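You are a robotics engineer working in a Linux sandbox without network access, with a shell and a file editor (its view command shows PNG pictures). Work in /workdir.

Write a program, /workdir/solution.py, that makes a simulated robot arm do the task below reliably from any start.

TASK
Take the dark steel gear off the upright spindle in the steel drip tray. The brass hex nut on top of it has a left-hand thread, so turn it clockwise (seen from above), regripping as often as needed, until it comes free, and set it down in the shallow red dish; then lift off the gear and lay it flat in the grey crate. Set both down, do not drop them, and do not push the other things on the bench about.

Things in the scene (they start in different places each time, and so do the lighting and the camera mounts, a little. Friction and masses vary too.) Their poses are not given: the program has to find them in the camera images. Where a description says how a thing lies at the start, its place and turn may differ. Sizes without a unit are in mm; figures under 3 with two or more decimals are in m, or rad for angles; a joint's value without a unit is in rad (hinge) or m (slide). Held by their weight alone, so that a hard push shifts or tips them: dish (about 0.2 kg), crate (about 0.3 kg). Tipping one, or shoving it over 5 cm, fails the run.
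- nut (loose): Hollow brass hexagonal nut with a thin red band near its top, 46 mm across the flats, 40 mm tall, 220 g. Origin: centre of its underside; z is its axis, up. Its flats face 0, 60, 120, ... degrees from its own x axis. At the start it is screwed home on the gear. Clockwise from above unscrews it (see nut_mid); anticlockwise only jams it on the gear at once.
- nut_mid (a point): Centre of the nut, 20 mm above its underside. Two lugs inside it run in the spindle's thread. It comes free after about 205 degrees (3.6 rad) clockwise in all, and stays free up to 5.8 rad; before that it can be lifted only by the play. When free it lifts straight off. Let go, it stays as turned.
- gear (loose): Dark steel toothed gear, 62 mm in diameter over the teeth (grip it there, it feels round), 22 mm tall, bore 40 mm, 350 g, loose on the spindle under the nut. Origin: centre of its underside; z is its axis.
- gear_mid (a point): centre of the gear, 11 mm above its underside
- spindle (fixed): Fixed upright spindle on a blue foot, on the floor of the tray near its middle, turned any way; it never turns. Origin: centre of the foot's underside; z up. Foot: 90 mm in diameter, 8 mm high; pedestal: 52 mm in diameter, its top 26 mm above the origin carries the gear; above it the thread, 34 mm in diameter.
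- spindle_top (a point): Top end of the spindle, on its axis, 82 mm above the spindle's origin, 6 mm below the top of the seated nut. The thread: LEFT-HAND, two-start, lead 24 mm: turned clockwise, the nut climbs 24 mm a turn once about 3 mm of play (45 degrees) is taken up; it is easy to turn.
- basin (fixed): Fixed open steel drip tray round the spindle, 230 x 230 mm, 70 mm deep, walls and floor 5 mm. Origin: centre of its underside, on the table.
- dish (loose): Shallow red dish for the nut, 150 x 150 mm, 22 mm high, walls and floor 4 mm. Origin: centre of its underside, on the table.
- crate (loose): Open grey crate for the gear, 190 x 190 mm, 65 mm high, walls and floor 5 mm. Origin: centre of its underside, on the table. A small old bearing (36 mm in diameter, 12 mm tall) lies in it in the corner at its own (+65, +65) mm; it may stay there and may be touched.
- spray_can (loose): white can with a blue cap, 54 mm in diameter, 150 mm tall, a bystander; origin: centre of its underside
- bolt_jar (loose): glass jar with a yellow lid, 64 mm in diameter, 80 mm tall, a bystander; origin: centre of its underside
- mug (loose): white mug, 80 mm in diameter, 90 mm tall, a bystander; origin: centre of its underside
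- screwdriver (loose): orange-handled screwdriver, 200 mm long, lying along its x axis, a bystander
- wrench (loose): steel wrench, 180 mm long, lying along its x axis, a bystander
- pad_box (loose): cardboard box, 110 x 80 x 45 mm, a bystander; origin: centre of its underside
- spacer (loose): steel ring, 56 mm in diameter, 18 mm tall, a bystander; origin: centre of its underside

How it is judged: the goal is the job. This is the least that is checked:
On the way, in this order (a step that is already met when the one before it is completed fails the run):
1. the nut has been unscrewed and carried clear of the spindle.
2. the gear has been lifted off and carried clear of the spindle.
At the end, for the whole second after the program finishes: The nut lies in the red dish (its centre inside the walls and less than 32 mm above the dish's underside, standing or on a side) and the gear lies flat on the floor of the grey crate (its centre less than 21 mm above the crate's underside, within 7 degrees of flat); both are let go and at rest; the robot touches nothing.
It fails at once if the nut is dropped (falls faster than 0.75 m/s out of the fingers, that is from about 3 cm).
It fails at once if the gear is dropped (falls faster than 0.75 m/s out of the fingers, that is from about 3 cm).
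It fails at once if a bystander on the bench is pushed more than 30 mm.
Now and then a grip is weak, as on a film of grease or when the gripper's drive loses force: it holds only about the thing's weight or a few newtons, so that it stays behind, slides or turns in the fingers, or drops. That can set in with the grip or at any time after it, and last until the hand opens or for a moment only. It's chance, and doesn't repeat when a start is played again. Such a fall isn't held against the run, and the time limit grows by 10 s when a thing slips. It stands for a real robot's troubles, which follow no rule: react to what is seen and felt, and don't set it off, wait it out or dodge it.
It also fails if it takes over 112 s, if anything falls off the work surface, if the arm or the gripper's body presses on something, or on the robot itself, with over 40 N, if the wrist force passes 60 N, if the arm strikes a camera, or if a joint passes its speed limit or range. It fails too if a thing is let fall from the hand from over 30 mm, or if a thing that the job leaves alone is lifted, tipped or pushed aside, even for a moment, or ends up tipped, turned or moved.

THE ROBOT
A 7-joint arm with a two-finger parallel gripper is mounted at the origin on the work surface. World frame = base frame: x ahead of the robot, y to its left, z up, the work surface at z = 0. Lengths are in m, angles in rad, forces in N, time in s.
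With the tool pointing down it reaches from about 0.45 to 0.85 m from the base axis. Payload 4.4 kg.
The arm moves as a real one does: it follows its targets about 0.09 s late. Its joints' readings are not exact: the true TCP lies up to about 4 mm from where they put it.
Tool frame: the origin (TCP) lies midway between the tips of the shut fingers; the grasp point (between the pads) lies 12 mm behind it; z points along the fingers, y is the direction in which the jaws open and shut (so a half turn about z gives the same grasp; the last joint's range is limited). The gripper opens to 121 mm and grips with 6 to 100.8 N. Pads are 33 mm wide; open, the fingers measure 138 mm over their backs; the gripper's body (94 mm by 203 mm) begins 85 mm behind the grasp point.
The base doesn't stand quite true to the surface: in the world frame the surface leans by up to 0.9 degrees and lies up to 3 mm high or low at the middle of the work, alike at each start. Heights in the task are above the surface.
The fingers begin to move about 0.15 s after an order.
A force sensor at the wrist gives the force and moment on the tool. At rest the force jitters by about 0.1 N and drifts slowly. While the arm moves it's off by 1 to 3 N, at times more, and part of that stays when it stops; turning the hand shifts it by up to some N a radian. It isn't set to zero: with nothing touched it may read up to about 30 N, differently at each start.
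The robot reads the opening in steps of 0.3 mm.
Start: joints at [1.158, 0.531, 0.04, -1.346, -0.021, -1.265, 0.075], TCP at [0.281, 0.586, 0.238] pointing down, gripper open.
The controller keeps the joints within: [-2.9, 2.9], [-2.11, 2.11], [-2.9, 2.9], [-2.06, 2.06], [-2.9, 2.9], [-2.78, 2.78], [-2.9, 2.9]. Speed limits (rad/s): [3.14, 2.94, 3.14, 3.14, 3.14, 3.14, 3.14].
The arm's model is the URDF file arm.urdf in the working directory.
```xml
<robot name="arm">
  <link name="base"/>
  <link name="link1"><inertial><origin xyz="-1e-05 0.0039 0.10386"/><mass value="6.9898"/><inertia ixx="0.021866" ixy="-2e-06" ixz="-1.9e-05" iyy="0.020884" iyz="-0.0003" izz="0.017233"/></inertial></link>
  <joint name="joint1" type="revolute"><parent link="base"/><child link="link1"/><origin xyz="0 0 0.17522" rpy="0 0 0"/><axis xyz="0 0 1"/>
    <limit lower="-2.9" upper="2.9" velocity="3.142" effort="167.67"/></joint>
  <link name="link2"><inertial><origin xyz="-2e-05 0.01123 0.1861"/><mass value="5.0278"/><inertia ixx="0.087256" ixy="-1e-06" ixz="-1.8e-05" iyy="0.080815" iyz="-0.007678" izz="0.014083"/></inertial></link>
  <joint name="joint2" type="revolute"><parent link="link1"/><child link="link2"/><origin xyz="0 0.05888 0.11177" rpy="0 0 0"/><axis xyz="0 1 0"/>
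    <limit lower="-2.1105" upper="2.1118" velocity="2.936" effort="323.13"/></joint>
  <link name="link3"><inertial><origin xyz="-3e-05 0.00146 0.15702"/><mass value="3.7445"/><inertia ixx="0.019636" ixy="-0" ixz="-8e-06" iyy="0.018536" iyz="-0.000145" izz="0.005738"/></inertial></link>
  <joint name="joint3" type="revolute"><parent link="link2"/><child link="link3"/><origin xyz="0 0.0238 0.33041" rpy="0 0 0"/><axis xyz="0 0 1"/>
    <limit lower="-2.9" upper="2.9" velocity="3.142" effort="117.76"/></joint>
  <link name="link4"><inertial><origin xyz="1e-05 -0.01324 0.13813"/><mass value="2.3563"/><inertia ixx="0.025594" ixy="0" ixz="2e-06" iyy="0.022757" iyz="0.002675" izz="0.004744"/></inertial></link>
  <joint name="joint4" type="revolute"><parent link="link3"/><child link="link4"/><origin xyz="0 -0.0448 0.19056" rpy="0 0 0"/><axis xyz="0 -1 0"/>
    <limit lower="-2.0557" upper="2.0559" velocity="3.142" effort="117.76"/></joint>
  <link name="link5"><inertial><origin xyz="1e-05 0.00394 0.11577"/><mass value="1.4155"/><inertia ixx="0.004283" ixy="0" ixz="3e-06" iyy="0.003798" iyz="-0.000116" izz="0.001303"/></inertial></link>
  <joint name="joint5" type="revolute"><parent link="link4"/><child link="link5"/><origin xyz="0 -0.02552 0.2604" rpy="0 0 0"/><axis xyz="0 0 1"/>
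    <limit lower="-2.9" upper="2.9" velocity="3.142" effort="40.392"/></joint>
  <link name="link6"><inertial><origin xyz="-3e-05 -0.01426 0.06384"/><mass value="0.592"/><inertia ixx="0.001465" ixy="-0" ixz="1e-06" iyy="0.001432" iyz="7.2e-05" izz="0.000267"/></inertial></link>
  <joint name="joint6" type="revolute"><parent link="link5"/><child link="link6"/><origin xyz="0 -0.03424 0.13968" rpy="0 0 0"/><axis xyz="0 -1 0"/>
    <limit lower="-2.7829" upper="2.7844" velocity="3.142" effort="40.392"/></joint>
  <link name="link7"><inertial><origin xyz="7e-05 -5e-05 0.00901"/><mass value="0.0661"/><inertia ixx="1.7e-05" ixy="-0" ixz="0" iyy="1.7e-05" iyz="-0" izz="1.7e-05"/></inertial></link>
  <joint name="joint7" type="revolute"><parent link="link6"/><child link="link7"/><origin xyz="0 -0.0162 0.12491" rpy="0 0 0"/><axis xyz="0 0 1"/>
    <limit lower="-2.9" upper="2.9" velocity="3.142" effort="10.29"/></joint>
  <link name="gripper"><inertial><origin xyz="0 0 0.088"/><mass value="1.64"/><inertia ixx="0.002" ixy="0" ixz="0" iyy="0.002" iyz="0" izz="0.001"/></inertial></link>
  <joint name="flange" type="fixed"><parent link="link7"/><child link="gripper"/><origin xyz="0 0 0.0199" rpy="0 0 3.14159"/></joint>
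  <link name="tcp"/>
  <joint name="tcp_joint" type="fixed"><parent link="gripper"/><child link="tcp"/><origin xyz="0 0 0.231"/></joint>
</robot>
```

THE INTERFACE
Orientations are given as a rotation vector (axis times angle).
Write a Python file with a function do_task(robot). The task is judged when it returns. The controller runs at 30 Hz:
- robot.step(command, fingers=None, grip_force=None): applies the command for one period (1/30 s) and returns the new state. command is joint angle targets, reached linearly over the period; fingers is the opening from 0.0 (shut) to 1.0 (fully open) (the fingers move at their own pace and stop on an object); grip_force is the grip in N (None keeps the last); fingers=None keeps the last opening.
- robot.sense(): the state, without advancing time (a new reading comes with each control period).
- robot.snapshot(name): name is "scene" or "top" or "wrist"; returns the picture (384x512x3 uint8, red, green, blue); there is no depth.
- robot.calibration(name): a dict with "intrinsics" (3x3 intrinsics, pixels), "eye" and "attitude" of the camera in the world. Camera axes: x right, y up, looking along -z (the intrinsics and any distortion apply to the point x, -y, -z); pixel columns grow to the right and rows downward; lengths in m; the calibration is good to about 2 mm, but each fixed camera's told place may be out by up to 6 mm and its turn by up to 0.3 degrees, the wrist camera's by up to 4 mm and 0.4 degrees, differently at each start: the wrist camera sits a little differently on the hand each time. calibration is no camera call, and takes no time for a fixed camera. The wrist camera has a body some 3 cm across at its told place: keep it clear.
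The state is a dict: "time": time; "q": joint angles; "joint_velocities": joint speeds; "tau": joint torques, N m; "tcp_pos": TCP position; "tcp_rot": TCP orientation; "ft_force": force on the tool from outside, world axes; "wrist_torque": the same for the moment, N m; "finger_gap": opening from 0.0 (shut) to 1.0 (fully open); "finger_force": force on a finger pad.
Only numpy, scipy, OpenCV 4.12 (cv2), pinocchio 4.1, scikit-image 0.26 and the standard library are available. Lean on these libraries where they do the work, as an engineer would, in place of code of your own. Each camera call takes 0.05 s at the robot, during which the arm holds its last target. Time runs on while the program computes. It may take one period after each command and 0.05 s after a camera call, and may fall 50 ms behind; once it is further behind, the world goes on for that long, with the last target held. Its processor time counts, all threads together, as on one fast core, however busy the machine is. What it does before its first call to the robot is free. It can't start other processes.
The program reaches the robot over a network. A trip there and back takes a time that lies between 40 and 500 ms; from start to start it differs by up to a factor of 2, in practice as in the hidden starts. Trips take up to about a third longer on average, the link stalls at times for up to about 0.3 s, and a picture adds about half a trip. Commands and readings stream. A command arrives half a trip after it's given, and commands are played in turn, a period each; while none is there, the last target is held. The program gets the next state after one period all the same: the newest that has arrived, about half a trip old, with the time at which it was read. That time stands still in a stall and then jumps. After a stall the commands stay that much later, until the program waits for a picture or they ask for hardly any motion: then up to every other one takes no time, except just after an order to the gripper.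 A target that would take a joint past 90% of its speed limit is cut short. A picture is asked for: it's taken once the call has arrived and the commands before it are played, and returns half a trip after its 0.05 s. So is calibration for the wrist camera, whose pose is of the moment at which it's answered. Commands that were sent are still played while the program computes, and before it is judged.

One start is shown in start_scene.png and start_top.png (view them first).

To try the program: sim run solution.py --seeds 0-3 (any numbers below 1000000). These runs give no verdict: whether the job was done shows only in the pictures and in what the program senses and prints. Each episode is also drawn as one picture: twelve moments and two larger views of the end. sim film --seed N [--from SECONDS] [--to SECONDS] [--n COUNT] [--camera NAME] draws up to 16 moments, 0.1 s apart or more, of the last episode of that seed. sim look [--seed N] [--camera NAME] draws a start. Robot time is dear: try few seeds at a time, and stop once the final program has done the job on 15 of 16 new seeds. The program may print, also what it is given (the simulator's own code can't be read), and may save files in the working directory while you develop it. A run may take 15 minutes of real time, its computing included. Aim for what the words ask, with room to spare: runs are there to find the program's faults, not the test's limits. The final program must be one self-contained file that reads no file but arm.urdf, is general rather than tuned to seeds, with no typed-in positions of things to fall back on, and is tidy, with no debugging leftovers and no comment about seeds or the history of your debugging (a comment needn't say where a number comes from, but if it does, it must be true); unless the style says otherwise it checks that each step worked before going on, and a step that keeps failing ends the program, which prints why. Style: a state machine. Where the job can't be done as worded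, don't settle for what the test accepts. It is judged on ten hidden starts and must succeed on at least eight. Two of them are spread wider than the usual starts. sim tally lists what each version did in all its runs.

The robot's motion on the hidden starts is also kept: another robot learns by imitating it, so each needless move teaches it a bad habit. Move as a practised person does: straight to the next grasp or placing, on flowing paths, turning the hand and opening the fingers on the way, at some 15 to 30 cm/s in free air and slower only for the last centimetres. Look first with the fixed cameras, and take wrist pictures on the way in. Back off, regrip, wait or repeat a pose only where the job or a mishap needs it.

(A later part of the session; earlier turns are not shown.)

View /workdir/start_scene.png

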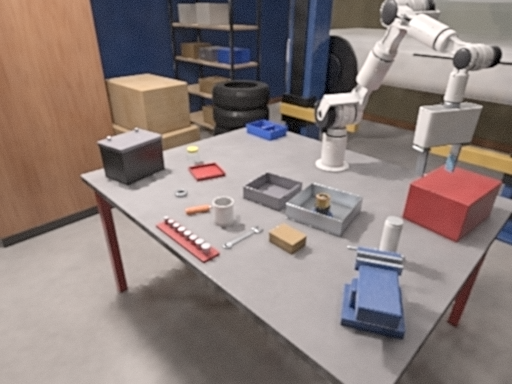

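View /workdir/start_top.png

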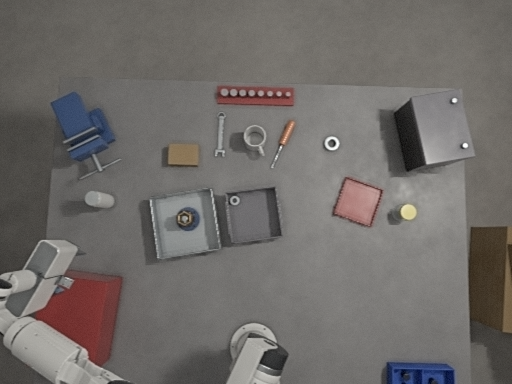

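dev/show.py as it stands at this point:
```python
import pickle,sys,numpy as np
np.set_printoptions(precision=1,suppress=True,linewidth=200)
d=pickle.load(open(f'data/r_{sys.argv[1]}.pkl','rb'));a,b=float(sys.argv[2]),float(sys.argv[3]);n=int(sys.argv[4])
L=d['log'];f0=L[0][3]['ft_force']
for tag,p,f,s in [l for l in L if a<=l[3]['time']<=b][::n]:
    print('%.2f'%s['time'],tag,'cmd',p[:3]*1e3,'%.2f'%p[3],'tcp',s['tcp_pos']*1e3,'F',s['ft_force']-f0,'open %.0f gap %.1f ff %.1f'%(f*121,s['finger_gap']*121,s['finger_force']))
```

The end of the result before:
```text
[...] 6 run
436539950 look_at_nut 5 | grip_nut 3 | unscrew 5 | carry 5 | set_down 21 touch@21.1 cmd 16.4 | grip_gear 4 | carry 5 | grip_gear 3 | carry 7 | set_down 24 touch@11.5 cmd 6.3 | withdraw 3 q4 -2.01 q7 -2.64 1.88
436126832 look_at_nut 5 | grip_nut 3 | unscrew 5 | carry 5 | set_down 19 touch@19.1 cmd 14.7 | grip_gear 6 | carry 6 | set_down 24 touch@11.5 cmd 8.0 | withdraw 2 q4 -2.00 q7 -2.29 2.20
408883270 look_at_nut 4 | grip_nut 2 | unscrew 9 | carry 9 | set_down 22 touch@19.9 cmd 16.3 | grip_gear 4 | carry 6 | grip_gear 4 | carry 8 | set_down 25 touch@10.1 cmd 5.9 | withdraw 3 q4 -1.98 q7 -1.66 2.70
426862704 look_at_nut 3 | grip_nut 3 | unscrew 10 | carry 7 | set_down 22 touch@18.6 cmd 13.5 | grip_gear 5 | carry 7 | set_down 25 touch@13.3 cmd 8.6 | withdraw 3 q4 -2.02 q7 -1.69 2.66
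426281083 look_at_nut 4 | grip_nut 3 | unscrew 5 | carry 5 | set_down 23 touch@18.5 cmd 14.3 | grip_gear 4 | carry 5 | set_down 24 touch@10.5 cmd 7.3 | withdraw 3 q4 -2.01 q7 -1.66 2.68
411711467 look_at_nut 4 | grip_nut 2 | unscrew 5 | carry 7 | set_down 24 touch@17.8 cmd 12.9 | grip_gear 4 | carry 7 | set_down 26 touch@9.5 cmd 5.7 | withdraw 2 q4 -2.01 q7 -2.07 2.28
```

```bash
cd /workdir; python3 dev/show.py 436539950 17.9 19.2 2; echo; python3 dev/show.py 408883270 18.2 19.7 2; sim tally | tail -20
```

```text
17.90 grip_gear cmd [433.1 -19.6  37. ] -1.72 tcp [432.9 -18.8  37.8] F [ 0.4 -0.9 -0.7] open 54 gap 85.9 ff 0.0
17.97 grip_gear cmd [433.1 -19.6  37. ] -1.72 tcp [433.3 -18.9  37.6] F [ 0.5 -1.1  0.5] open 54 gap 85.9 ff 0.0
18.03 grip_gear cmd [433.1 -19.6  37. ] -1.72 tcp [433.4 -19.   37.6] F [ 0.4 -0.9  0.3] open 54 gap 84.7 ff 0.0
18.10 grip_gear cmd [433.1 -19.6  37. ] -1.72 tcp [433.4 -19.1  37.5] F [ 0.3 -0.9  0.3] open 54 gap 77.1 ff 0.0
18.17 grip_gear cmd [433.1 -19.6  37. ] -1.72 tcp [433.4 -19.2  37.5] F [ 0.2 -0.9  0.3] open 54 gap 66.8 ff 0.0
18.20 grip_gear cmd [433.1 -19.6  37. ] -1.72 tcp [433.5 -19.3  37.5] F [-0.5  1.2  2.4] open 54 gap 62.3 ff 16.6
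18.25 carry cmd [433.1 -19.6  37. ] -1.72 tcp [433.5 -19.3  37.5] F [ 0.4 -0.3  1.5] open 54 gap 62.3 ff 16.0
18.32 carry cmd [433.1 -19.6  37.6] -1.72 tcp [433.5 -19.3  37.5] F [0.2 0.1 1.7] open 54 gap 62.3 ff 16.0
18.41 carry cmd [433.1 -19.6  39.8] -1.72 tcp [433.5 -19.3  37.5] F [ 0.6 -0.3  1. ] open 54 gap 62.3 ff 16.0
18.47 carry cmd [433.1 -19.6  44.5] -1.72 tcp [433.5 -19.4  37.4] F [ 0.9 -0.6  1.6] open 54 gap 62.3 ff 16.0
18.53 carry cmd [433.1 -19.6  51.6] -1.72 tcp [433.4 -19.4  37.3] F [ 1.  -0.7  1.8] open 54 gap 62.3 ff 16.0
18.58 carry cmd [433.1 -19.6  60.4] -1.72 tcp [433.4 -19.5  37.3] F [ 1.  -0.7  1.5] open 54 gap 62.3 ff 16.0
18.65 carry cmd [433.1 -19.6  69.7] -1.72 tcp [433.4 -19.5  37.2] F [ 0.9 -0.8  1.3] open 54 gap 62.3 ff 16.0
18.77 carry cmd [433.1 -19.6  79. ] -1.72 tcp [433.3 -19.7  37.3] F [ 0.2 -0.9 -1. ] open 54 gap 62.0 ff 16.0
18.80 carry cmd [433.1 -19.6  88.3] -1.72 tcp [433.  -20.   37.7] F [ 0.8 -1.3 -1.4] open 54 gap 61.0 ff 15.7
18.87 carry cmd [433.1 -19.6  97.7] -1.72 tcp [431.9 -20.6  40.1] F [ 1.  -1.4 -2.3] open 54 gap 60.1 ff 16.0
18.93 carry cmd [433.3 -18.7 107. ] -1.72 tcp [431.6 -20.8  44.7] F [ 2.  -1.5 -2.6] open 54 gap 60.1 ff 16.0
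18.99 carry cmd [434.1 -15.3 116.2] -1.72 tcp [431.9 -20.6  51.9] F [ 4.1 -3.  -0.5] open 54 gap 58.6 ff 0.0
19.05 carry cmd [435.8  -8.5 123.8] -1.72 tcp [432.  -20.3  59.6] F [ 0.5 -0.6  0.5] open 54 gap 55.3 ff 0.0
19.12 carry cmd [437.2  -3.1 127.6] -1.72 tcp [432.2 -20.1  69.1] F [-0.8 -1.4 -0. ] open 54 gap 54.4 ff 0.0

18.27 grip_gear cmd [ 414.2 -290.6   37. ] -1.72 tcp [ 414.6 -290.8   37.6] F [ 0.   0.3 -0.1] open 54 gap 74.7 ff 0.0
18.33 grip_gear cmd [ 414.2 -290.6   37. ] -1.72 tcp [ 414.6 -290.7   37.6] F [ 0.4  0.4 -0.1] open 54 gap 65.6 ff 0.0
18.36 grip_gear cmd [ 414.2 -290.6   37. ] -1.72 tcp [ 414.7 -290.7   37.6] F [-0.   1.3  1.1] open 54 gap 62.3 ff 16.4
18.42 carry cmd [ 414.2 -290.6   37. ] -1.72 tcp [ 414.7 -290.7   37.5] F [0.1 0.  0.6] open 54 gap 62.3 ff 16.0
18.51 carry cmd [ 414.2 -290.6   37.6] -1.72 tcp [ 414.7 -290.7   37.5] F [ 0.3 -0.2  0.5] open 54 gap 62.3 ff 16.0
18.60 carry cmd [ 414.2 -290.6   39.8] -1.72 tcp [ 414.7 -290.7   37.5] F [0.2 0.3 3.1] open 54 gap 62.3 ff 16.0
18.67 carry cmd [ 414.2 -290.6   44.5] -1.72 tcp [ 414.7 -290.7   37.5] F [0.2 0.3 4.8] open 54 gap 62.3 ff 16.0
18.72 carry cmd [ 414.2 -290.6   51.6] -1.72 tcp [ 414.7 -290.7   37.5] F [0.3 0.4 5.9] open 54 gap 62.3 ff 16.0
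18.79 carry cmd [ 414.2 -290.6   60.4] -1.72 tcp [ 414.7 -290.7   37.5] F [0.2 0.3 6.1] open 54 gap 62.3 ff 16.0
18.87 carry cmd [ 414.2 -290.6   69.7] -1.72 tcp [ 414.1 -290.4   37.8] F [ 1.   0.3 -5.2] open 54 gap 62.3 ff 16.0
18.90 carry cmd [ 414.2 -290.6   79. ] -1.72 tcp [ 413.2 -289.9   38.6] F [ 0.2  0.1 -5.9] open 54 gap 62.3 ff 16.0
18.90 carry cmd [ 414.2 -290.6   88.3] -1.72 tcp [ 413.2 -289.9   38.6] F [ 0.2  0.1 -5.9] open 54 gap 62.3 ff 16.0
19.05 carry cmd [ 414.2 -290.6   97.7] -1.72 tcp [ 412.9 -289.6   51.4] F [-1.2 -0.9 -4.7] open 54 gap 62.3 ff 16.0
19.09 carry cmd [ 414.2 -289.7  106.9] -1.72 tcp [ 413.3 -289.9   56.9] F [ 0.3 -1.3 -3.1] open 54 gap 62.3 ff 16.0
19.21 carry cmd [ 414.3 -286.1  115.9] -1.72 tcp [ 415.7 -291.3   66.9] F [ 0.7 -0.5 -3.1] open 54 gap 62.3 ff 16.0
19.27 carry cmd [ 414.4 -278.   124.2] -1.72 tcp [ 414.4 -290.4   69.5] F [-0.3  0.6 -6. ] open 54 gap 62.3 ff 16.0
19.32 carry cmd [ 414.6 -265.1  131. ] -1.72 tcp [ 413.2 -289.6   74.2] F [-1.3  0.8 -5.5] open 54 gap 62.3 ff 16.0
19.40 carry cmd [ 415.5 -248.7  135.9] -1.72 tcp [ 413.5 -289.7   84.6] F [-0.1  0.7 -5. ] open 54 gap 62.0 ff 15.9
19.45 carry cmd [ 417.8 -231.   139. ] -1.72 tcp [ 414.  -290.1   92.2] F [-1.2  0.4 -3.6] open 54 gap 60.1 ff 16.1
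19.54 carry cmd [ 421.9 -213.2  140.6] -1.72 tcp [ 414.3 -289.9  105.6] F [-0.9 -0.6  0.9] open 54 gap 55.6 ff 0.0
19.59 carry cmd [ 425.9 -200.9  141.2] -1.72 tcp [ 414.3 -288.3  112.6] F [-0.9 -0.2  0.9] open 54 gap 54.7 ff 0.0
19.65 carry cmd [ 427.7 -195.7  141.3] -1.72 tcp [ 414.2 -283.6  120.1] F [-0.8 -2.2  0.9] open 54 gap 54.1 ff 0.0
versions 1-1: 2 runs
version 2, dev/grab.py: 14 runs, on seeds 2-15; peak wrist force 0 N, highest fall 0 mm, largest shift of a thing to be left alone 0 mm
version 3, e1.py: 3 runs, on seeds 0-2; peak wrist force 3 N, highest fall 0 mm, largest shift of a thing to be left alone 0 mm
version 4, e1.py: 3 runs, on seeds 0-2; peak wrist force 13 N, highest fall 0 mm, largest shift of a thing to be left alone 0 mm
version 5, e1.py: 3 runs, on seeds 3-5; peak wrist force 26 N, highest fall 0 mm, largest shift of a thing to be left alone 6 mm
version 6, e1.py: 8 runs, on seeds 6-13; peak wrist force 58 N, highest fall 0 mm, largest shift of a thing to be left alone 0 mm
version 7, e1.py: 4 runs, on seeds 5-8; peak wrist force 25 N, highest fall 0 mm, largest shift of a thing to be left alone 0 mm
version 8, e1.py: 5 runs, on seeds 0-3,7; peak wrist force 24 N, highest fall 113 mm, largest shift of a thing to be left alone 7 mm
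version 9, e1.py: 2 runs, on seeds 9-10; peak wrist force 10 N, highest fall 0 mm, largest shift of a thing to be left alone 0 mm
version 10, e1.py: 2 runs, on seeds 11-12; peak wrist force 22 N, highest fall 86 mm, largest shift of a thing to be left alone 0 mm
version 11, e1.py: 2 runs, on seeds 9-10; peak wrist force 25 N, highest fall 18 mm, largest shift of a thing to be left alone 0 mm
version 12, e1.py: 2 runs, on seeds 0-1; peak wrist force 35 N, highest fall 87 mm, largest shift of a thing to be left alone 4 mm
version 13, e1.py: 6 runs, on seeds 20-25; peak wrist force 25 N, highest fall 24 mm, largest shift of a thing to be left alone 0 mm
The program as it stands hasn't run.
```

```bash
cd /workdir; cat > dev/df.py <<'E'
import cv2,pickle,numpy as np
o=[]
for s in(3,4,5):
    a=cv2.imread(f'pics/film_25_{s}.png');a=cv2.resize(a[-450:,600:],(1024,768),interpolation=cv2.INTER_CUBIC)
    b=cv2.resize(pickle.load(open(f'data/s{s}.pkl','rb'))['top'][...,::-1],(1024,768),interpolation=cv2.INTER_CUBIC)
    g=lambda x:cv2.cvtColor(x,cv2.COLOR_BGR2GRAY)
    o.append(np.dstack([g(a),g(a),g(b)])[170:560,130:920])
cv2.imwrite('pics/a.png',cv2.resize(np.vstack(o),None,fx=1.4,fy=1.4))
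E
python3 dev/df.py
```

View /workdir/pics/a.png

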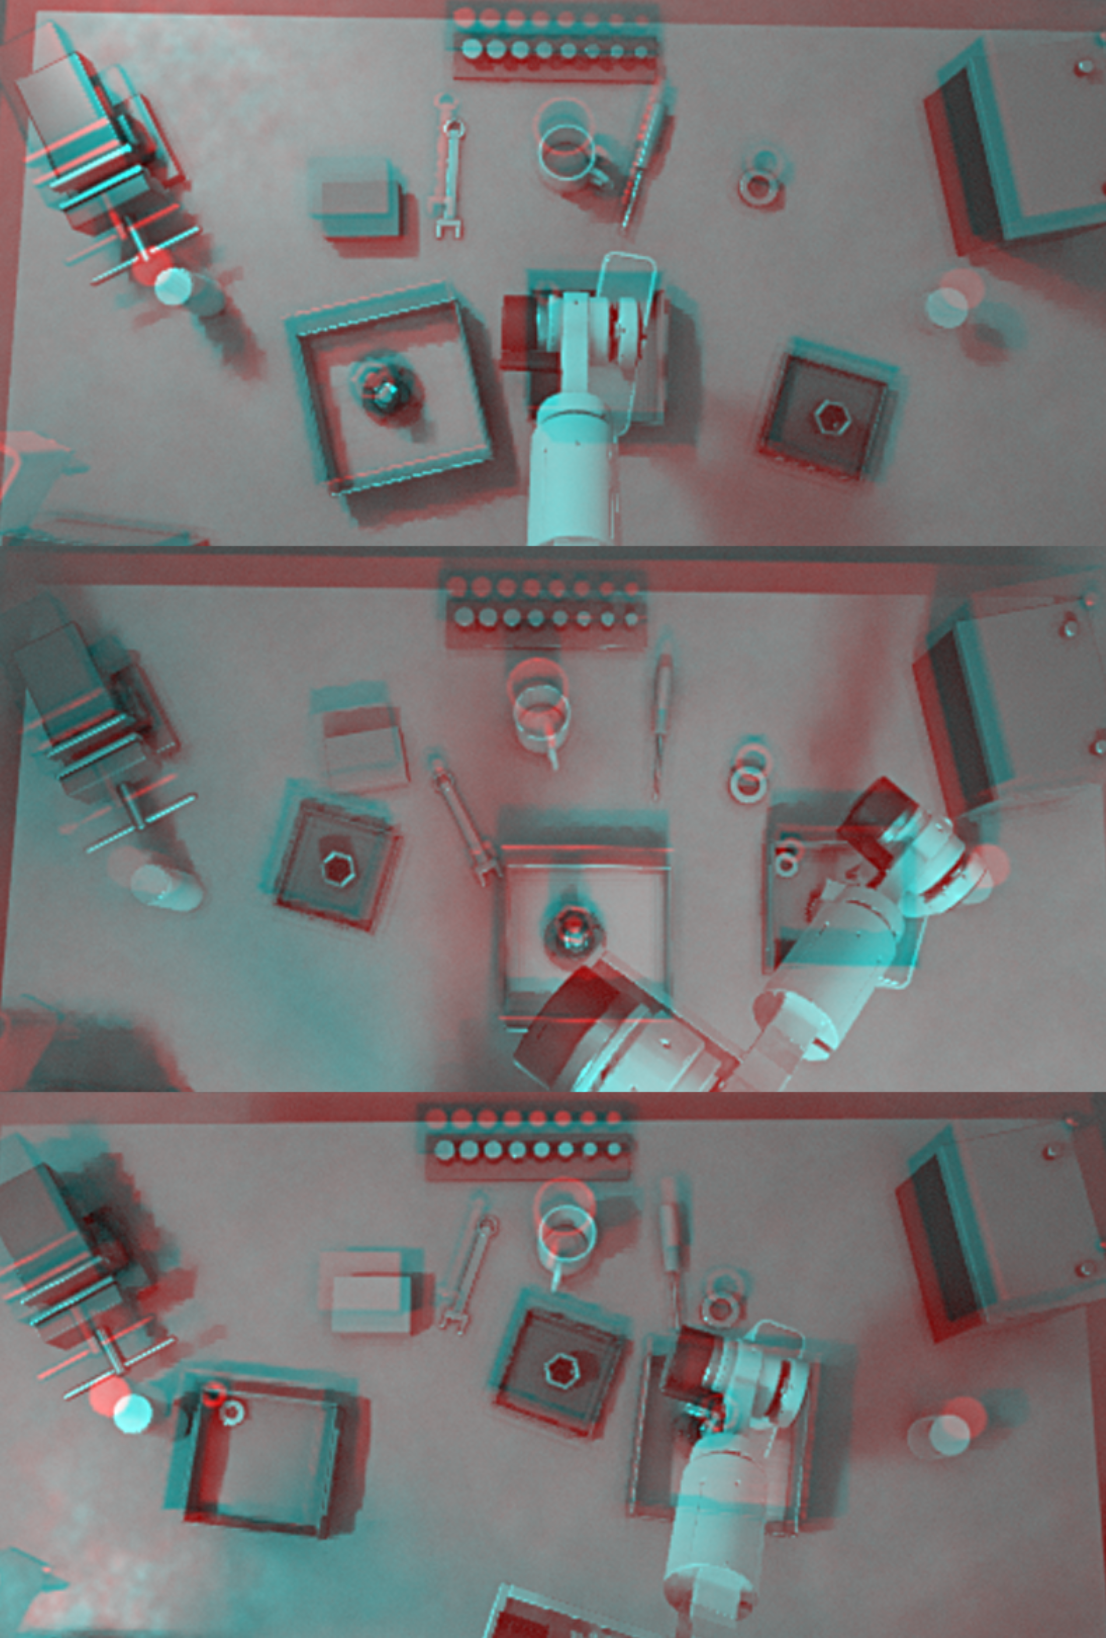

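```bash
cd /workdir; sed -n '1,/^class Job/p' solution.py; python3 -m pyflakes solution.py 2>&1 | head
```

```bash
cd /workdir; sim run solution.py --seeds 3-4; sim tally | tail -2
```

```text
"""Unscrew the brass nut and set it in the red dish, then lay the gear in the grey crate.

The fixed cameras give the layout, a wrist picture gives the nut's exact pose, and the
finger gap and the wrist force tell whether each step worked. `Job` is the state machine.
A hand pose is (x, y, z, yaw, swivel): the TCP pointing down, and the angle of joint 3.
"""
from collections import Counter, namedtuple
from dataclasses import dataclass
from itertools import product

import cv2
import numpy as np
import pinocchio as pin
from scipy import ndimage, optimize, signal
from scipy.spatial.transform import Rotation

cv2.setNumThreads(1)

# Things. Heights are above the work surface.
NUT_FLATS, NUT_HEIGHT, NUT_RING = 0.046, 0.040, 0.0205
GEAR_DIAMETER, GEAR_BORE, GEAR_HEIGHT = 0.062, 0.040, 0.022
GEAR_SEAT = 0.031
NUT_SEAT = GEAR_SEAT + GEAR_HEIGHT
NUT_TOP = NUT_SEAT + NUT_HEIGHT
PEDESTAL_RADIUS = 0.026
BoxSize = namedtuple("BoxSize", "side height wall")
TRAY, DISH, CRATE = BoxSize(0.230, 0.070, 0.005), BoxSize(0.150, 0.022, 0.004), BoxSize(0.190, 0.065, 0.005)
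BEARING_OFFSET, BEARING_TOP = 0.065 * np.sqrt(2), 0.017

# Thread. The nut is free between 3.6 and 5.8 rad.
CLIMB = 0.024 / (2 * np.pi)
THREAD_PLAY = 0.003
FULL_TURN, SURELY_FREE = 4.3, 4.0

# Robot.
DT = 1 / 30
MAX_GAP = 0.121
HAND_LENGTH = 0.376  # from joint 6 to the TCP
LOOK_GAP = 0.091
PAD_WIDTH, FINGER_THICKNESS = 0.033, 0.009
FINGER_ROOM = 0.024  # the jaws open this much wider than what they are to grip
BODY_EDGE = (0.0252, -0.110)  # tool x and z of a line that the wrist camera sees as the body's edge
ROLL_LIMIT, ELBOW_LIMIT = 2.82, 2.02
GRIP_FORCE = 16.0  # light, so that the pads slide before the wrist is overloaded
TOUCH_FORCE, CAUGHT_FORCE, BUMP_FORCE, JAM_FORCE = 2.2, 12.0, 25.0, 40.0

# Motion.
FAST, DESCENT, NEAR, SLOW, CREEP = 0.28, 0.20, 0.14, 0.016, 0.009
TURN_RATE = 1.7
CLEAR_HEIGHT = 0.122  # fingertips this high carry a thing over the spindle and all walls
ENTRY_HEIGHT = 0.175  # above the tall things between the start pose and the work
SEARCH_HEIGHT, NEAREST_SEARCH = 0.22, 0.36
VIEW_AHEAD = 0.040  # along tool x, to the middle of what the wrist camera sees from the search height
LOOK_DISTANCE = 0.045
INNER_RADIUS, OUTER_RADIUS = 0.47, 0.86
LEAN_RADIUS = 0.40  # nearer to the base than this, the hand points inwards so that the wrist stays out

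MAX_TRIES = 7


class Failure(Exception):
    """The job cannot go on."""


# ---------------------------------------------------------------- geometry

def unit(angle):
    return np.stack([np.cos(angle), np.sin(angle)], -1)


def at_height(xy, z):
    xy = np.asarray(xy, float)
    return np.concatenate([xy, np.broadcast_to(z, xy.shape[:-1])[..., None]], -1)


def offsets(reach, step):
    line = np.arange(-reach, reach + step / 2, step)
    return np.stack(np.meshgrid(line, line), -1).reshape(-1, 2)


def polygon(sides, apothem, yaw, count, share):
    """Points on the middle `share` of a regular polygon's sides, and their normals: (..., sides, count, 2)."""
    angle = np.asarray(yaw)[..., None, None] + 2 * np.pi / sides * np.arange(sides)[:, None]
    along = np.linspace(-share, share, count)[:, None] * apothem * np.tan(np.pi / sides)
    points = apothem * unit(angle) + along * unit(angle + np.pi / 2)
    return points, np.broadcast_to(unit(angle), points.shape)


def best_index(score):
    return np.unravel_index(score.argmax(), score.shape)


@dataclass
class Box:
    """An open square container."""
    size: BoxSize
    centre: np.ndarray
    yaw: float

    def depth_inside(self, xy):
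        """Distance from the middle of the nearest wall; negative outside."""
        axes = unit(self.yaw + np.array([0, np.pi / 2]))
        return (self.size.side - self.size.wall) / 2 - np.abs((xy - self.centre) @ axes.T).max(-1)


class Grid:
    """A raster on a level plane; columns run along x and rows along y."""

    def __init__(self, low, high, cell):
        self.origin, self.cell = np.asarray(low, float), cell
        self.size = tuple(int(n) for n in (np.asarray(high) - self.origin) / cell)

    def to_world(self, cells):
        return self.origin + self.cell * np.asarray(cells, float)

    def ring_mean(self, plan, inner, outer):
        n = int(outer / self.cell) + 1
        radius = np.hypot(*np.mgrid[-n:n + 1, -n:n + 1]) * self.cell
        kernel = ((radius >= inner) & (radius < outer)).astype(np.float32)
        return cv2.filter2D(plan, -1, kernel / kernel.sum())

    def peaks(self, score, count):
        rows, cols = np.nonzero(score == cv2.dilate(score, np.ones((7, 7), np.uint8)))
        order = np.argsort(-score[rows, cols])[:count]
        return self.to_world(np.c_[cols[order], rows[order]]), score[rows[order], cols[order]]


BENCH = Grid((0.15, -0.80), (0.99, 0.80), 0.003)


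# ---------------------------------------------------------------- vision

class View:
    """A picture and its camera. The fields are logarithmic, so contrasts don't depend on the light."""

    def __init__(self, image, intrinsics, eye, rotation):
        self.eye = np.asarray(eye)
        self.matrix = intrinsics @ np.diag([1.0, -1.0, -1.0]) @ rotation.T
        self.red, self.green, self.blue = cv2.split(np.log(image.astype(np.float32) + 10))
        self.grey = (self.red + self.green + self.blue) / 3
        self.warmth = self.red - self.blue

    def project(self, points):
        rays = (points - self.eye) @ self.matrix.T
        return rays[..., :2] / rays[..., 2:]

    def shows(self, points):
        pixels = self.project(points)
        return np.all((pixels > 0) & (pixels < self.grey.shape[::-1]))

    def on_plane(self, pixels, z):
        rays = at_height(pixels, 1.0) @ np.linalg.inv(self.matrix).T
        return self.eye + rays * (z - self.eye[2]) / rays[..., 2:]

    def sample(self, field, points):
        pixels = self.project(points)
        return ndimage.map_coordinates(field, [pixels[..., 1], pixels[..., 0]], order=1, mode="nearest")

    def plan(self, field, z, grid):
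        """The field as it would look from straight above if all lay at height z."""
        to_ray = np.c_[grid.cell * np.eye(3, 2), np.r_[grid.origin, z] - self.eye]
        return cv2.warpPerspective(field, self.matrix @ to_ray, grid.size, borderMode=cv2.BORDER_REPLICATE,
                                   flags=cv2.INTER_LINEAR | cv2.WARP_INVERSE_MAP)

    def slope(self, field, points, normal, shifts):
        """The field's slope across a line of points, for each shift of the line along its normal."""
        profile = self.sample(field, points + shifts[:, None, None] * normal).mean(1)
        return ndimage.gaussian_filter1d(profile, 4, order=1, mode="nearest")


def match_hexagon(view, field, centres, z):
    """Centre, yaw and contrast of the best match to the nut's bright top face."""
    yaws = np.radians(np.arange(0, 60, 5))

    def level(apothem):
        points = centres[:, None, None, None] + polygon(6, apothem, yaws, 4, 0.95)[0]
        return view.sample(field, at_height(points, z)).mean((2, 3))

    contrast = level(NUT_RING) - (level(NUT_RING - 0.005) + level(NUT_RING + 0.005)) / 2
    i, j = best_index(contrast)
    return centres[i], yaws[j], contrast[i, j]


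def find_seated_nut(top):
    """Place and yaw of a brass hexagon that stands over a blue disc, or None."""
    warmth = top.plan(top.warmth, NUT_TOP, BENCH)
    around = BENCH.ring_mean(warmth, 0.062, 0.080)
    brass = BENCH.ring_mean(warmth, 0.015, 0.025) - around
    blue = around - BENCH.ring_mean(warmth, 0.032, 0.050)
    matches = []
    for place, colour in zip(*BENCH.peaks(np.minimum(brass, 2 * blue), 4)):
        centre, yaw, contrast = match_hexagon(top, top.red, place + offsets(0.009, 0.0015), NUT_TOP)
        matches.append((max(colour, 0) * contrast, centre, yaw))
    score, centre, yaw = max(matches, key=lambda match: match[0])
    return (centre, yaw) if score > 0.015 else None


def find_dish(top):
    """The red square of the dish's size, or None."""
    redness, yellowness = (cv2.GaussianBlur(top.plan(field, DISH.height, BENCH), (0, 0), 0.7)
                           for field in (top.red - top.green, top.green - top.blue))
    mask = ((redness > 0.2) & (yellowness < 0.2)).astype(np.uint8)
    least, dish = 0.6, None
    for contour in cv2.findContours(mask, cv2.RETR_EXTERNAL, cv2.CHAIN_APPROX_SIMPLE)[0]:
        centre, size, angle = cv2.minAreaRect(contour)
        unfilled = 1 - cv2.contourArea(contour) / max(np.prod(size), 1)
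        misfit = np.abs(np.array(size) * BENCH.cell / DISH.side - 1).sum() + unfilled
        if misfit < least:
            least, dish = misfit, Box(DISH, BENCH.to_world(centre), np.radians(angle))
    return dish


def rim_score(view, size, centres, yaws):
    """How well all four sides of a container's rim lie on edges or bright lines in the picture."""
    points, normals = polygon(4, (size.side - size.wall) / 2, yaws, 12, 0.9)
    points = points + centres[..., None, None, :]
    inner, rim, outer = (view.sample(view.grey, at_height(points + shift * normals, size.height))
                         for shift in (-0.006, 0, 0.006))
    edges = sum(np.abs(np.tanh((rim - beside) / 0.15).mean(-1)) for beside in (inner, outer)) / 2
    ridges = np.tanh(np.maximum(rim - np.maximum(inner, outer), 0) / 0.1).mean(-1)
    sides = edges + ridges
    return (sides.mean(-1) + sides.min(-1)) / 2


def fit_box(views, size, centres, yaws):
    score = np.mean([rim_score(view, size, centres[:, None], yaws) for view in views], 0)
    i, j = best_index(score)
    return score[i, j], Box(size, centres[i], yaws[j])


def find_crate(top, scene, taken):
    """The square rim with the bearing in its corner, or None. Shadows alone can look like a rim."""
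    grey = top.plan(top.grey, BEARING_TOP, BENCH)
    ring = BENCH.ring_mean(grey, 0.009, 0.016)
    bearings, contrasts = BENCH.peaks(
        ring - np.maximum(BENCH.ring_mean(grey, 0, 0.005), BENCH.ring_mean(grey, 0.020, 0.025)), 25)
    yaws = np.radians(np.arange(0, 360, 3))
    centres = bearings[:, None] - BEARING_OFFSET * unit(yaws + np.pi / 4)
    coarse = rim_score(top, CRATE, centres, yaws)
    for place in taken:
        coarse[np.linalg.norm(centres - place, axis=-1) < 0.15] = 0
    fits = []
    for i in np.argsort(-coarse.max(1))[:4]:
        j = coarse[i].argmax()
        score, box = fit_box([top, scene], CRATE, centres[i, j] + offsets(0.006, 0.003),
                             yaws[j] + np.radians(np.linspace(-3, 3, 5)))
        fits.append((score + 0.3 * min(contrasts[i], 0.4), box))
    score, box = max(fits, key=lambda fit: fit[0])
    return box if score > 0.25 else None


def find_tray(top, spindle):
    _, rough = fit_box([top], TRAY, spindle + offsets(0.032, 0.004), np.radians(np.arange(0, 90, 3)))
    return fit_box([top], TRAY, rough.centre + offsets(0.004, 0.002), rough.yaw + np.radians(np.arange(-2, 3)))[1]


def refit_box(view, box):
    """The container as a wrist picture shows it, if all four sides are in view: a falling part may have moved it."""
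    rim = box.centre + polygon(4, box.size.side / 2, box.yaw, 2, 0.3)[0]
    if not view.shows(at_height(rim, box.size.height)):
        return box
    fitted = box
    for reach, step, turn in ((0.028, 0.004, 0.21), (0.003, 0.001, 0.035)):
        score, fitted = fit_box([view], box.size, fitted.centre + offsets(reach, step),
                                fitted.yaw + np.linspace(-turn, turn, 9))
    return fitted if score > 0.25 else box


def mount_error(view, gap):
    """How far the hand appears shifted in a wrist view that is posed in the tool frame."""
    shifts = np.arange(-0.008, 0.008, 0.0001)
    x_axis, y_axis, _ = np.eye(3)
    body = []
    for y in np.linspace(-0.05, 0.05, 5):
        line = np.linspace([BODY_EDGE[0], y - 0.012, BODY_EDGE[1]], [BODY_EDGE[0], y + 0.012, BODY_EDGE[1]], 30)
        body.append(shifts[np.abs(view.slope(view.grey, line, x_axis, shifts)).argmax()])
    pads = []
    for side in (1, -1):
        line = np.linspace([-0.006, side * gap / 2, 0], [0.008, side * gap / 2, 0], 20)
        pads.append(np.maximum(-side * view.slope(view.warmth, line, y_axis, shifts), 0)
                    + np.abs(view.slope(view.grey, line, y_axis, shifts)) / 2)
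    both = shifts[sum(ndimage.gaussian_filter1d(np.sqrt(pad), 6) for pad in pads).argmax()]
    near = np.abs(shifts - both) < 0.0015
    return np.array([np.median(body), np.mean([shifts[(pad * near).argmax()] for pad in pads]), 0])


def measure_nut(view, xy, z):
    """Centre of an upright nut whose top is at height z, and the direction of a flat; or None."""
    bright = view.warmth + view.grey
    centre, yaw, contrast = match_hexagon(view, bright, xy + offsets(0.024, 0.002), z)
    shifts = np.arange(-0.0025, 0.0025, 0.0001)
    rows, found = [], []
    for side, field in ((-1, view.red), (1, bright)):
        points, normals = polygon(6, NUT_RING + side * 0.0028, yaw, 12, 0.75)
        for line, normal in zip(points.reshape(12, 6, 2), normals.reshape(12, 6, 2)[:, 0]):
            x, y = line.mean(0)
            rows.append([*normal, x * normal[1] - y * normal[0], NUT_RING])
            slope = view.slope(field, at_height(centre + line, z), at_height(normal, 0), shifts)
            found.append(shifts[(-side * slope).argmax()])
    # Shift, turn and scale the hexagon onto the edges found; the misfit is in mm.
    fit = optimize.least_squares(lambda p: 1000 * (np.dot(rows, p) - found), np.zeros(4),
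                                 loss="soft_l1", f_scale=0.3, x_scale=[0.001, 0.001, 0.05, 0.05])
    return (centre + fit.x[:2], yaw + fit.x[2]) if contrast > 0.25 and fit.fun.std() < 1.2 else None


def brass_mask(view):
    yellowness, warmth = (cv2.GaussianBlur(field, (0, 0), 0.8) for field in (view.green - view.blue, view.warmth))
    return ((yellowness > 0.13) & (warmth > 0.25)).astype(np.float32)


def nut_likeness(view, grid):
    """Map of how much each place looks like a brass patch of the nut's size."""
    brass = view.plan(brass_mask(view), 0.035, grid)
    return grid.ring_mean(brass, 0, 0.028) - grid.ring_mean(brass, 0.040, 0.052)


def gear_likeness(view, grid):
    """Map of how much each place is the centre of two round edges, the gear's bore and its rim."""
    grey = cv2.GaussianBlur(view.plan(view.grey, GEAR_HEIGHT + 0.004, grid), (0, 0), 0.0018 / grid.cell)
    slope = (cv2.Sobel(grey, -1, 1, 0) + 1j * cv2.Sobel(grey, -1, 0, 1)) / (8 * grid.cell)
    edges = slope ** 2 / (np.abs(slope) ** 2 + 15 ** 2)
    n = int(GEAR_DIAMETER / 2 / grid.cell) + 3
    rows, cols = np.mgrid[-n:n + 1, -n:n + 1] * grid.cell
    scores = []
    for radius in (GEAR_BORE / 2, GEAR_DIAMETER / 2 - 0.001):
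        ring = np.exp(-0.5 * ((np.hypot(rows, cols) - radius) / 0.0015) ** 2)
        kernel = ring / ring.sum() * np.exp(-2j * np.arctan2(rows, cols))
        scores.append(signal.fftconvolve(edges, kernel, "same").real)
    return ((np.mean(scores, 0) + np.min(scores, 0)) / 2).astype(np.float32)


def shows_brass(view, xy, z):
    return view.sample(brass_mask(view), at_height(xy + offsets(0.02, 0.004), z)).mean() > 0.25


def find_fallen(part, view, first_view, grid, spindle):
    """Where a fallen part lies, or None. Outside the tray, what the first picture showed doesn't count."""
    for place, score in zip(*grid.peaks(part.likeness(view, grid), 40)):
        if score < part.least_likeness:
            break
        from_spindle = np.linalg.norm(place - spindle)
        if not view.shows(at_height(place, 0.03)) or from_spindle < 0.035 or np.linalg.norm(place) > OUTER_RADIUS:
            continue
        if part is GEAR and shows_brass(view, place, 0.03):
            continue
        known = part.likeness(first_view, Grid(place - 0.084, place + 0.084, 0.003))[20:37, 20:37].max()
        look_alike = known > 0.55 * score or (part is NUT and shows_brass(first_view, place, 0.045))
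        if from_spindle < 0.09 or not look_alike:
            return place
    return None


def fit_fallen_nut(view, xy, floor):
    """Centre of a nut that stands or lies near xy, and its outline on the floor about that centre."""
    corners = NUT_FLATS / np.sqrt(3) * unit(np.arange(6) * np.pi / 3)
    standing = measure_nut(view, xy, floor + NUT_HEIGHT)
    if standing is not None:
        return standing[0], Rotation.from_euler("z", standing[1] + np.pi / 6).apply(at_height(corners, 0))[:, :2]

    def middle(hull):
        moments = cv2.moments(hull)
        return view.on_plane(np.array([moments["m10"], moments["m01"]]) / moments["m00"], floor + NUT_FLATS / 2)

    pixels = np.argwhere(brass_mask(view))[:, ::-1].astype(np.float32)
    near = np.linalg.norm(view.on_plane(pixels, floor + NUT_FLATS / 2)[:, :2] - xy, axis=1) < 0.045
    seen = cv2.convexHull(pixels[near])
    lying = np.array([[end * NUT_HEIGHT / 2, x, y + NUT_FLATS / 2] for x, y in corners for end in (-1, 1)])
    fits = []
    for yaw in np.radians(np.arange(0, 180, 5)):
        shape, base = Rotation.from_euler("z", yaw).apply(lying), np.r_[xy, floor]
        for _ in range(2):
            hull = cv2.convexHull(view.project(base + shape).astype(np.float32))
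            base = base + middle(seen) - middle(hull)
        shared = cv2.intersectConvexConvex(hull, seen)[0]
        fits.append((shared / (cv2.contourArea(hull) + cv2.contourArea(seen) - shared), base[:2], shape[:, :2]))
    return max(fits, key=lambda fit: fit[0])[1:]


# ---------------------------------------------------------------- motion

def trajectory(start, legs, blend=0.4):
    """One pose per control period along legs of (pose, speed), the corners and ends smoothed."""
    poses, times = [start], [0.0]
    for pose, speed in legs:
        change = pose - poses[-1]
        swing = np.arctan2(pose[1], pose[0]) - np.arctan2(poses[-1][1], poses[-1][0])
        turn = max(abs(change[3]), abs(change[4]), abs(swing - change[3] + change[4]))
        times.append(times[-1] + max(np.linalg.norm(change[:3]) / speed, turn / TURN_RATE, 1e-4))
        poses.append(pose)
    half = round(blend / DT / 2)
    ticks = np.arange(-2 * half + 1, times[-1] / DT + 2 * half + 1) * DT
    window = np.hanning(2 * half + 3)[1:-1]
    return np.stack([np.convolve(np.interp(ticks, times, axis), window / window.sum(), "valid")
                     for axis in np.transpose(poses)], -1)


def with_height(pose, z):
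    return np.r_[pose[:2], z, pose[3:]]


def arch(start, goal, floor):
    """Legs that rise to the height `floor`, cross over, and end above the goal."""
    first, last = (with_height(pose, max(pose[2], floor)) for pose in (start, goal))
    distance = np.linalg.norm(last[:2] - first[:2])
    if distance < 0.02:
        risen = with_height(start, max(start[2], min(goal[2], floor)))
        return [(risen, DESCENT), (with_height(goal, max(start[2], goal[2])), DESCENT)]
    share = np.linspace(0, 1, 25)
    poses = np.linspace(first, last, len(share))
    # Round the ends, and keep out of the zone near the base where the elbow runs out of range.
    from_end = np.minimum(share, 1 - share) * distance
    poses[:, 2] = np.maximum(poses[:, 2], floor + 0.02 * (1 - np.exp(-from_end / 0.025)))
    radius = np.linalg.norm(poses[:, :2], axis=1)
    least = np.interp(share, [0, 1], np.minimum(radius[[0, -1]], INNER_RADIUS))
    poses[:, :2] *= np.maximum(least / radius, 1)[:, None]
    return [(first, NEAR)] + [(pose, FAST) for pose in poses[1:]]


class Arm:
    """Streams hand poses to the robot and keeps its latest readings."""

    SOLVED_JOINTS = [0, 1, 3, 4, 5, 6]

    def __init__(self, robot):
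        self.model = pin.buildModelFromUrdf("arm.urdf")
        self.data = self.model.createData()
        self.tcp = self.model.getFrameId("tcp")
        self.robot = robot
        self.state = robot.sense()
        self.q = np.array(self.state["q"])
        frame = self.forward(self.q)
        self.pose = np.r_[frame.translation, np.arctan2(frame.rotation[1, 0], frame.rotation[0, 0]), self.q[2]]
        self.home = self.pose
        self.opening = MAX_GAP
        self.forces = [self.state["ft_force"]]
        self.zero_force()
        camera = robot.calibration("wrist")
        self.intrinsics = camera["intrinsics"]
        self.mount = frame.inverse() * pin.SE3(pin.exp3(np.array(camera["attitude"])), np.array(camera["eye"]))
        self.mount_error = None

    @property
    def gap(self):
        return self.state["finger_gap"] * MAX_GAP

    @property
    def force(self):
        return np.mean(self.forces[-3:], 0) - self.force_zero

    def zero_force(self, periods=5):
        self.force_zero = np.median(self.forces[-periods:], 0)

    def empty(self):
        """Whether closing fingers have met nothing."""
        return self.gap < self.opening + 0.003

    def forward(self, q):
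        pin.framesForwardKinematics(self.model, self.data, q)
        return self.data.oMf[self.tcp].copy()

    def inverse(self, pose, q):
        radius = np.linalg.norm(pose[:2])
        lean = np.clip((LEAN_RADIUS - radius) / HAND_LENGTH, 0, 0.2)
        rotation = pin.exp3(lean / radius * np.array([-pose[1], pose[0], 0])) @ pin.rpy.rpyToMatrix(np.pi, 0, pose[3])
        q = q.copy()
        q[2] = pose[4]
        for _ in range(20):
            frame = self.forward(q)
            error = np.r_[pose[:3] - frame.translation, pin.log3(rotation @ frame.rotation.T)]
            if np.abs(error).max() < 1e-6:
                return q
            jacobian = pin.computeFrameJacobian(self.model, self.data, q, self.tcp, pin.LOCAL_WORLD_ALIGNED)
            q[self.SOLVED_JOINTS] += np.linalg.solve(jacobian[:, self.SOLVED_JOINTS], error)
        raise Failure(f"the point {pose[:3].round(3)} is out of reach")

    def joints_at(self, pose):
        q = self.q
        for between in np.linspace(self.pose, pose, 8):
            q = self.inverse(between, q)
        return q

    def swivel_for(self, xy, z):
        """The swivel nearest the present one with which the elbow can fold enough to reach a point."""
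        for swivel in np.arange(self.pose[4], -1.5, -0.1):
            if abs(self.joints_at(np.r_[xy, z, self.pose[3], swivel])[3]) < ELBOW_LIMIT:
                return swivel
        raise Failure(f"the place {np.round(xy, 3)} is too near the base")

    def pose_at(self, point, yaw, period, swivel, spare=0.0, margin=0.0):
        """The pose at yaw + n * period that needs the least turning and can turn clockwise by `spare`."""
        pose = np.r_[point, self.pose[3], swivel]
        turns = (yaw - pose[3]) % period + period * np.arange(-7, 7)
        roll = self.joints_at(pose)[6] - turns
        turns = turns[(roll > margin - ROLL_LIMIT) & (roll + spare < ROLL_LIMIT - margin)]
        pose[3] += turns[np.abs(turns).argmin()]
        return pose

    def step(self, pose):
        self.q, self.pose = self.inverse(pose, self.q), pose
        self.state = self.robot.step(self.q, fingers=self.opening / MAX_GAP, grip_force=GRIP_FORCE)
        self.forces.append(self.state["ft_force"])

    def follow(self, poses, stop):
        """Play the poses. If `stop()` comes true first, brake along them and return False."""
        for i, pose in enumerate(poses):
            self.step(pose)
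            if stop():
                for index in i + np.cumsum([0.8, 0.6, 0.4, 0.2]):
                    self.step(np.array([np.interp(index, np.arange(len(poses)), axis) for axis in poses.T]))
                return False
        return True

    def move(self, legs, limit=BUMP_FORCE, stop=lambda: False):
        """Follow the legs; False if `stop()` came true or the wrist force grew by `limit` on the way."""
        least = np.inf

        def trouble():
            nonlocal least
            least = min(least, np.linalg.norm(self.force))
            return stop() or np.linalg.norm(self.force) > least + limit

        return self.follow(trajectory(self.pose, legs), trouble)

    def hold_until(self, done, timeout):
        for _ in range(round(timeout / DT)):
            self.step(self.pose)
            if done():
                return True
        return False

    def relax(self):
        """Take the load off by moving the target a little towards where the hand really is."""
        give = np.clip(self.state["tcp_pos"] - self.pose[:3], -0.003, 0.003)
        for pose in np.linspace(self.pose, self.pose + np.r_[0.9 * give, 0, 0], 5)[1:]:
            self.step(pose)

    def grip(self, width):
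        """Close on a thing at least `width` wide; True once the fingers rest on it."""
        self.opening = width - 0.008
        gaps = []

        def settled():
            gaps.append(self.gap)
            steady = len(gaps) > 2 and np.ptp(gaps[-3:]) < 0.0004
            return self.empty() or (steady and self.state["finger_force"] > GRIP_FORCE / 2)

        return self.hold_until(settled, 1.6) and not self.empty()

    def release(self, room=FINGER_ROOM):
        """Open the fingers clear of what they hold, and take the load off the arm meanwhile."""
        held = self.gap
        self.opening = min(held + room, MAX_GAP)
        self.relax()
        if not self.hold_until(lambda: self.gap > held + 0.003, 2.0):
            raise Failure("the fingers do not open")

    def fixed_view(self, name):
        camera = self.robot.calibration(name)
        return View(self.robot.snapshot(name), camera["intrinsics"], camera["eye"],
                    Rotation.from_rotvec(camera["attitude"]).as_matrix())

    def wrist_view(self):
        """A wrist picture at the end of a move. The first also tells how the camera sits on the hand."""
        for _ in range(2):
            self.step(self.pose)
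        image = self.robot.snapshot("wrist")
        in_hand = View(image, self.intrinsics, self.mount.translation, self.mount.rotation)
        if self.mount_error is None:
            self.mount_error = mount_error(in_hand, self.opening)
        body_row = int(in_hand.project(np.insert(BODY_EDGE, 1, 0) + self.mount_error)[1])
        camera = self.forward(self.q) * pin.SE3(np.eye(3), -self.mount_error) * self.mount
        return View(image[:body_row - 2], self.intrinsics, camera.translation, camera.rotation)


# ---------------------------------------------------------------- the job

@dataclass
class Part:
    name: str
    height: float
    tip_height: float  # of the fingertips above its underside when it is gripped
    likeness: callable
    least_likeness: float


NUT = Part("nut", NUT_HEIGHT, 0.015, nut_likeness, 0.30)
GEAR = Part("gear", GEAR_HEIGHT, 0.006, gear_likeness, 0.38)


class Job:
```

```text
seed 3: ran (24.97 s, 0.08 s of it while the program computed)
  peaks (forces smoothed over 0.04 s; joint_speed as a share of its limit): {'wrist_N': 22.61, 'joint_speed': 0.54}
  printed:
    done: the nut is in the dish and the gear in the crate
seed 4: ran (24.05 s, 0.07 s of it while the program computed)
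  peaks (forces smoothed over 0.04 s; joint_speed as a share of its limit): {'wrist_N': 23.57, 'joint_speed': 0.54}
  printed:
    done: the nut is in the dish and the gear in the crate
seed 3 drawn, picture: /workdir/pics/film_58_3.png
seed 4 drawn, picture: /workdir/pics/film_58_4.png
2 run
version 13, e1.py: 6 runs, on seeds 20-25; peak wrist force 25 N, highest fall 24 mm, largest shift of a thing to be left alone 0 mm
version 14, solution.py as it stands: 2 runs, on seeds 3-4; peak wrist force 24 N, highest fall 0 mm, largest shift of a thing to be left alone 0 mm
```

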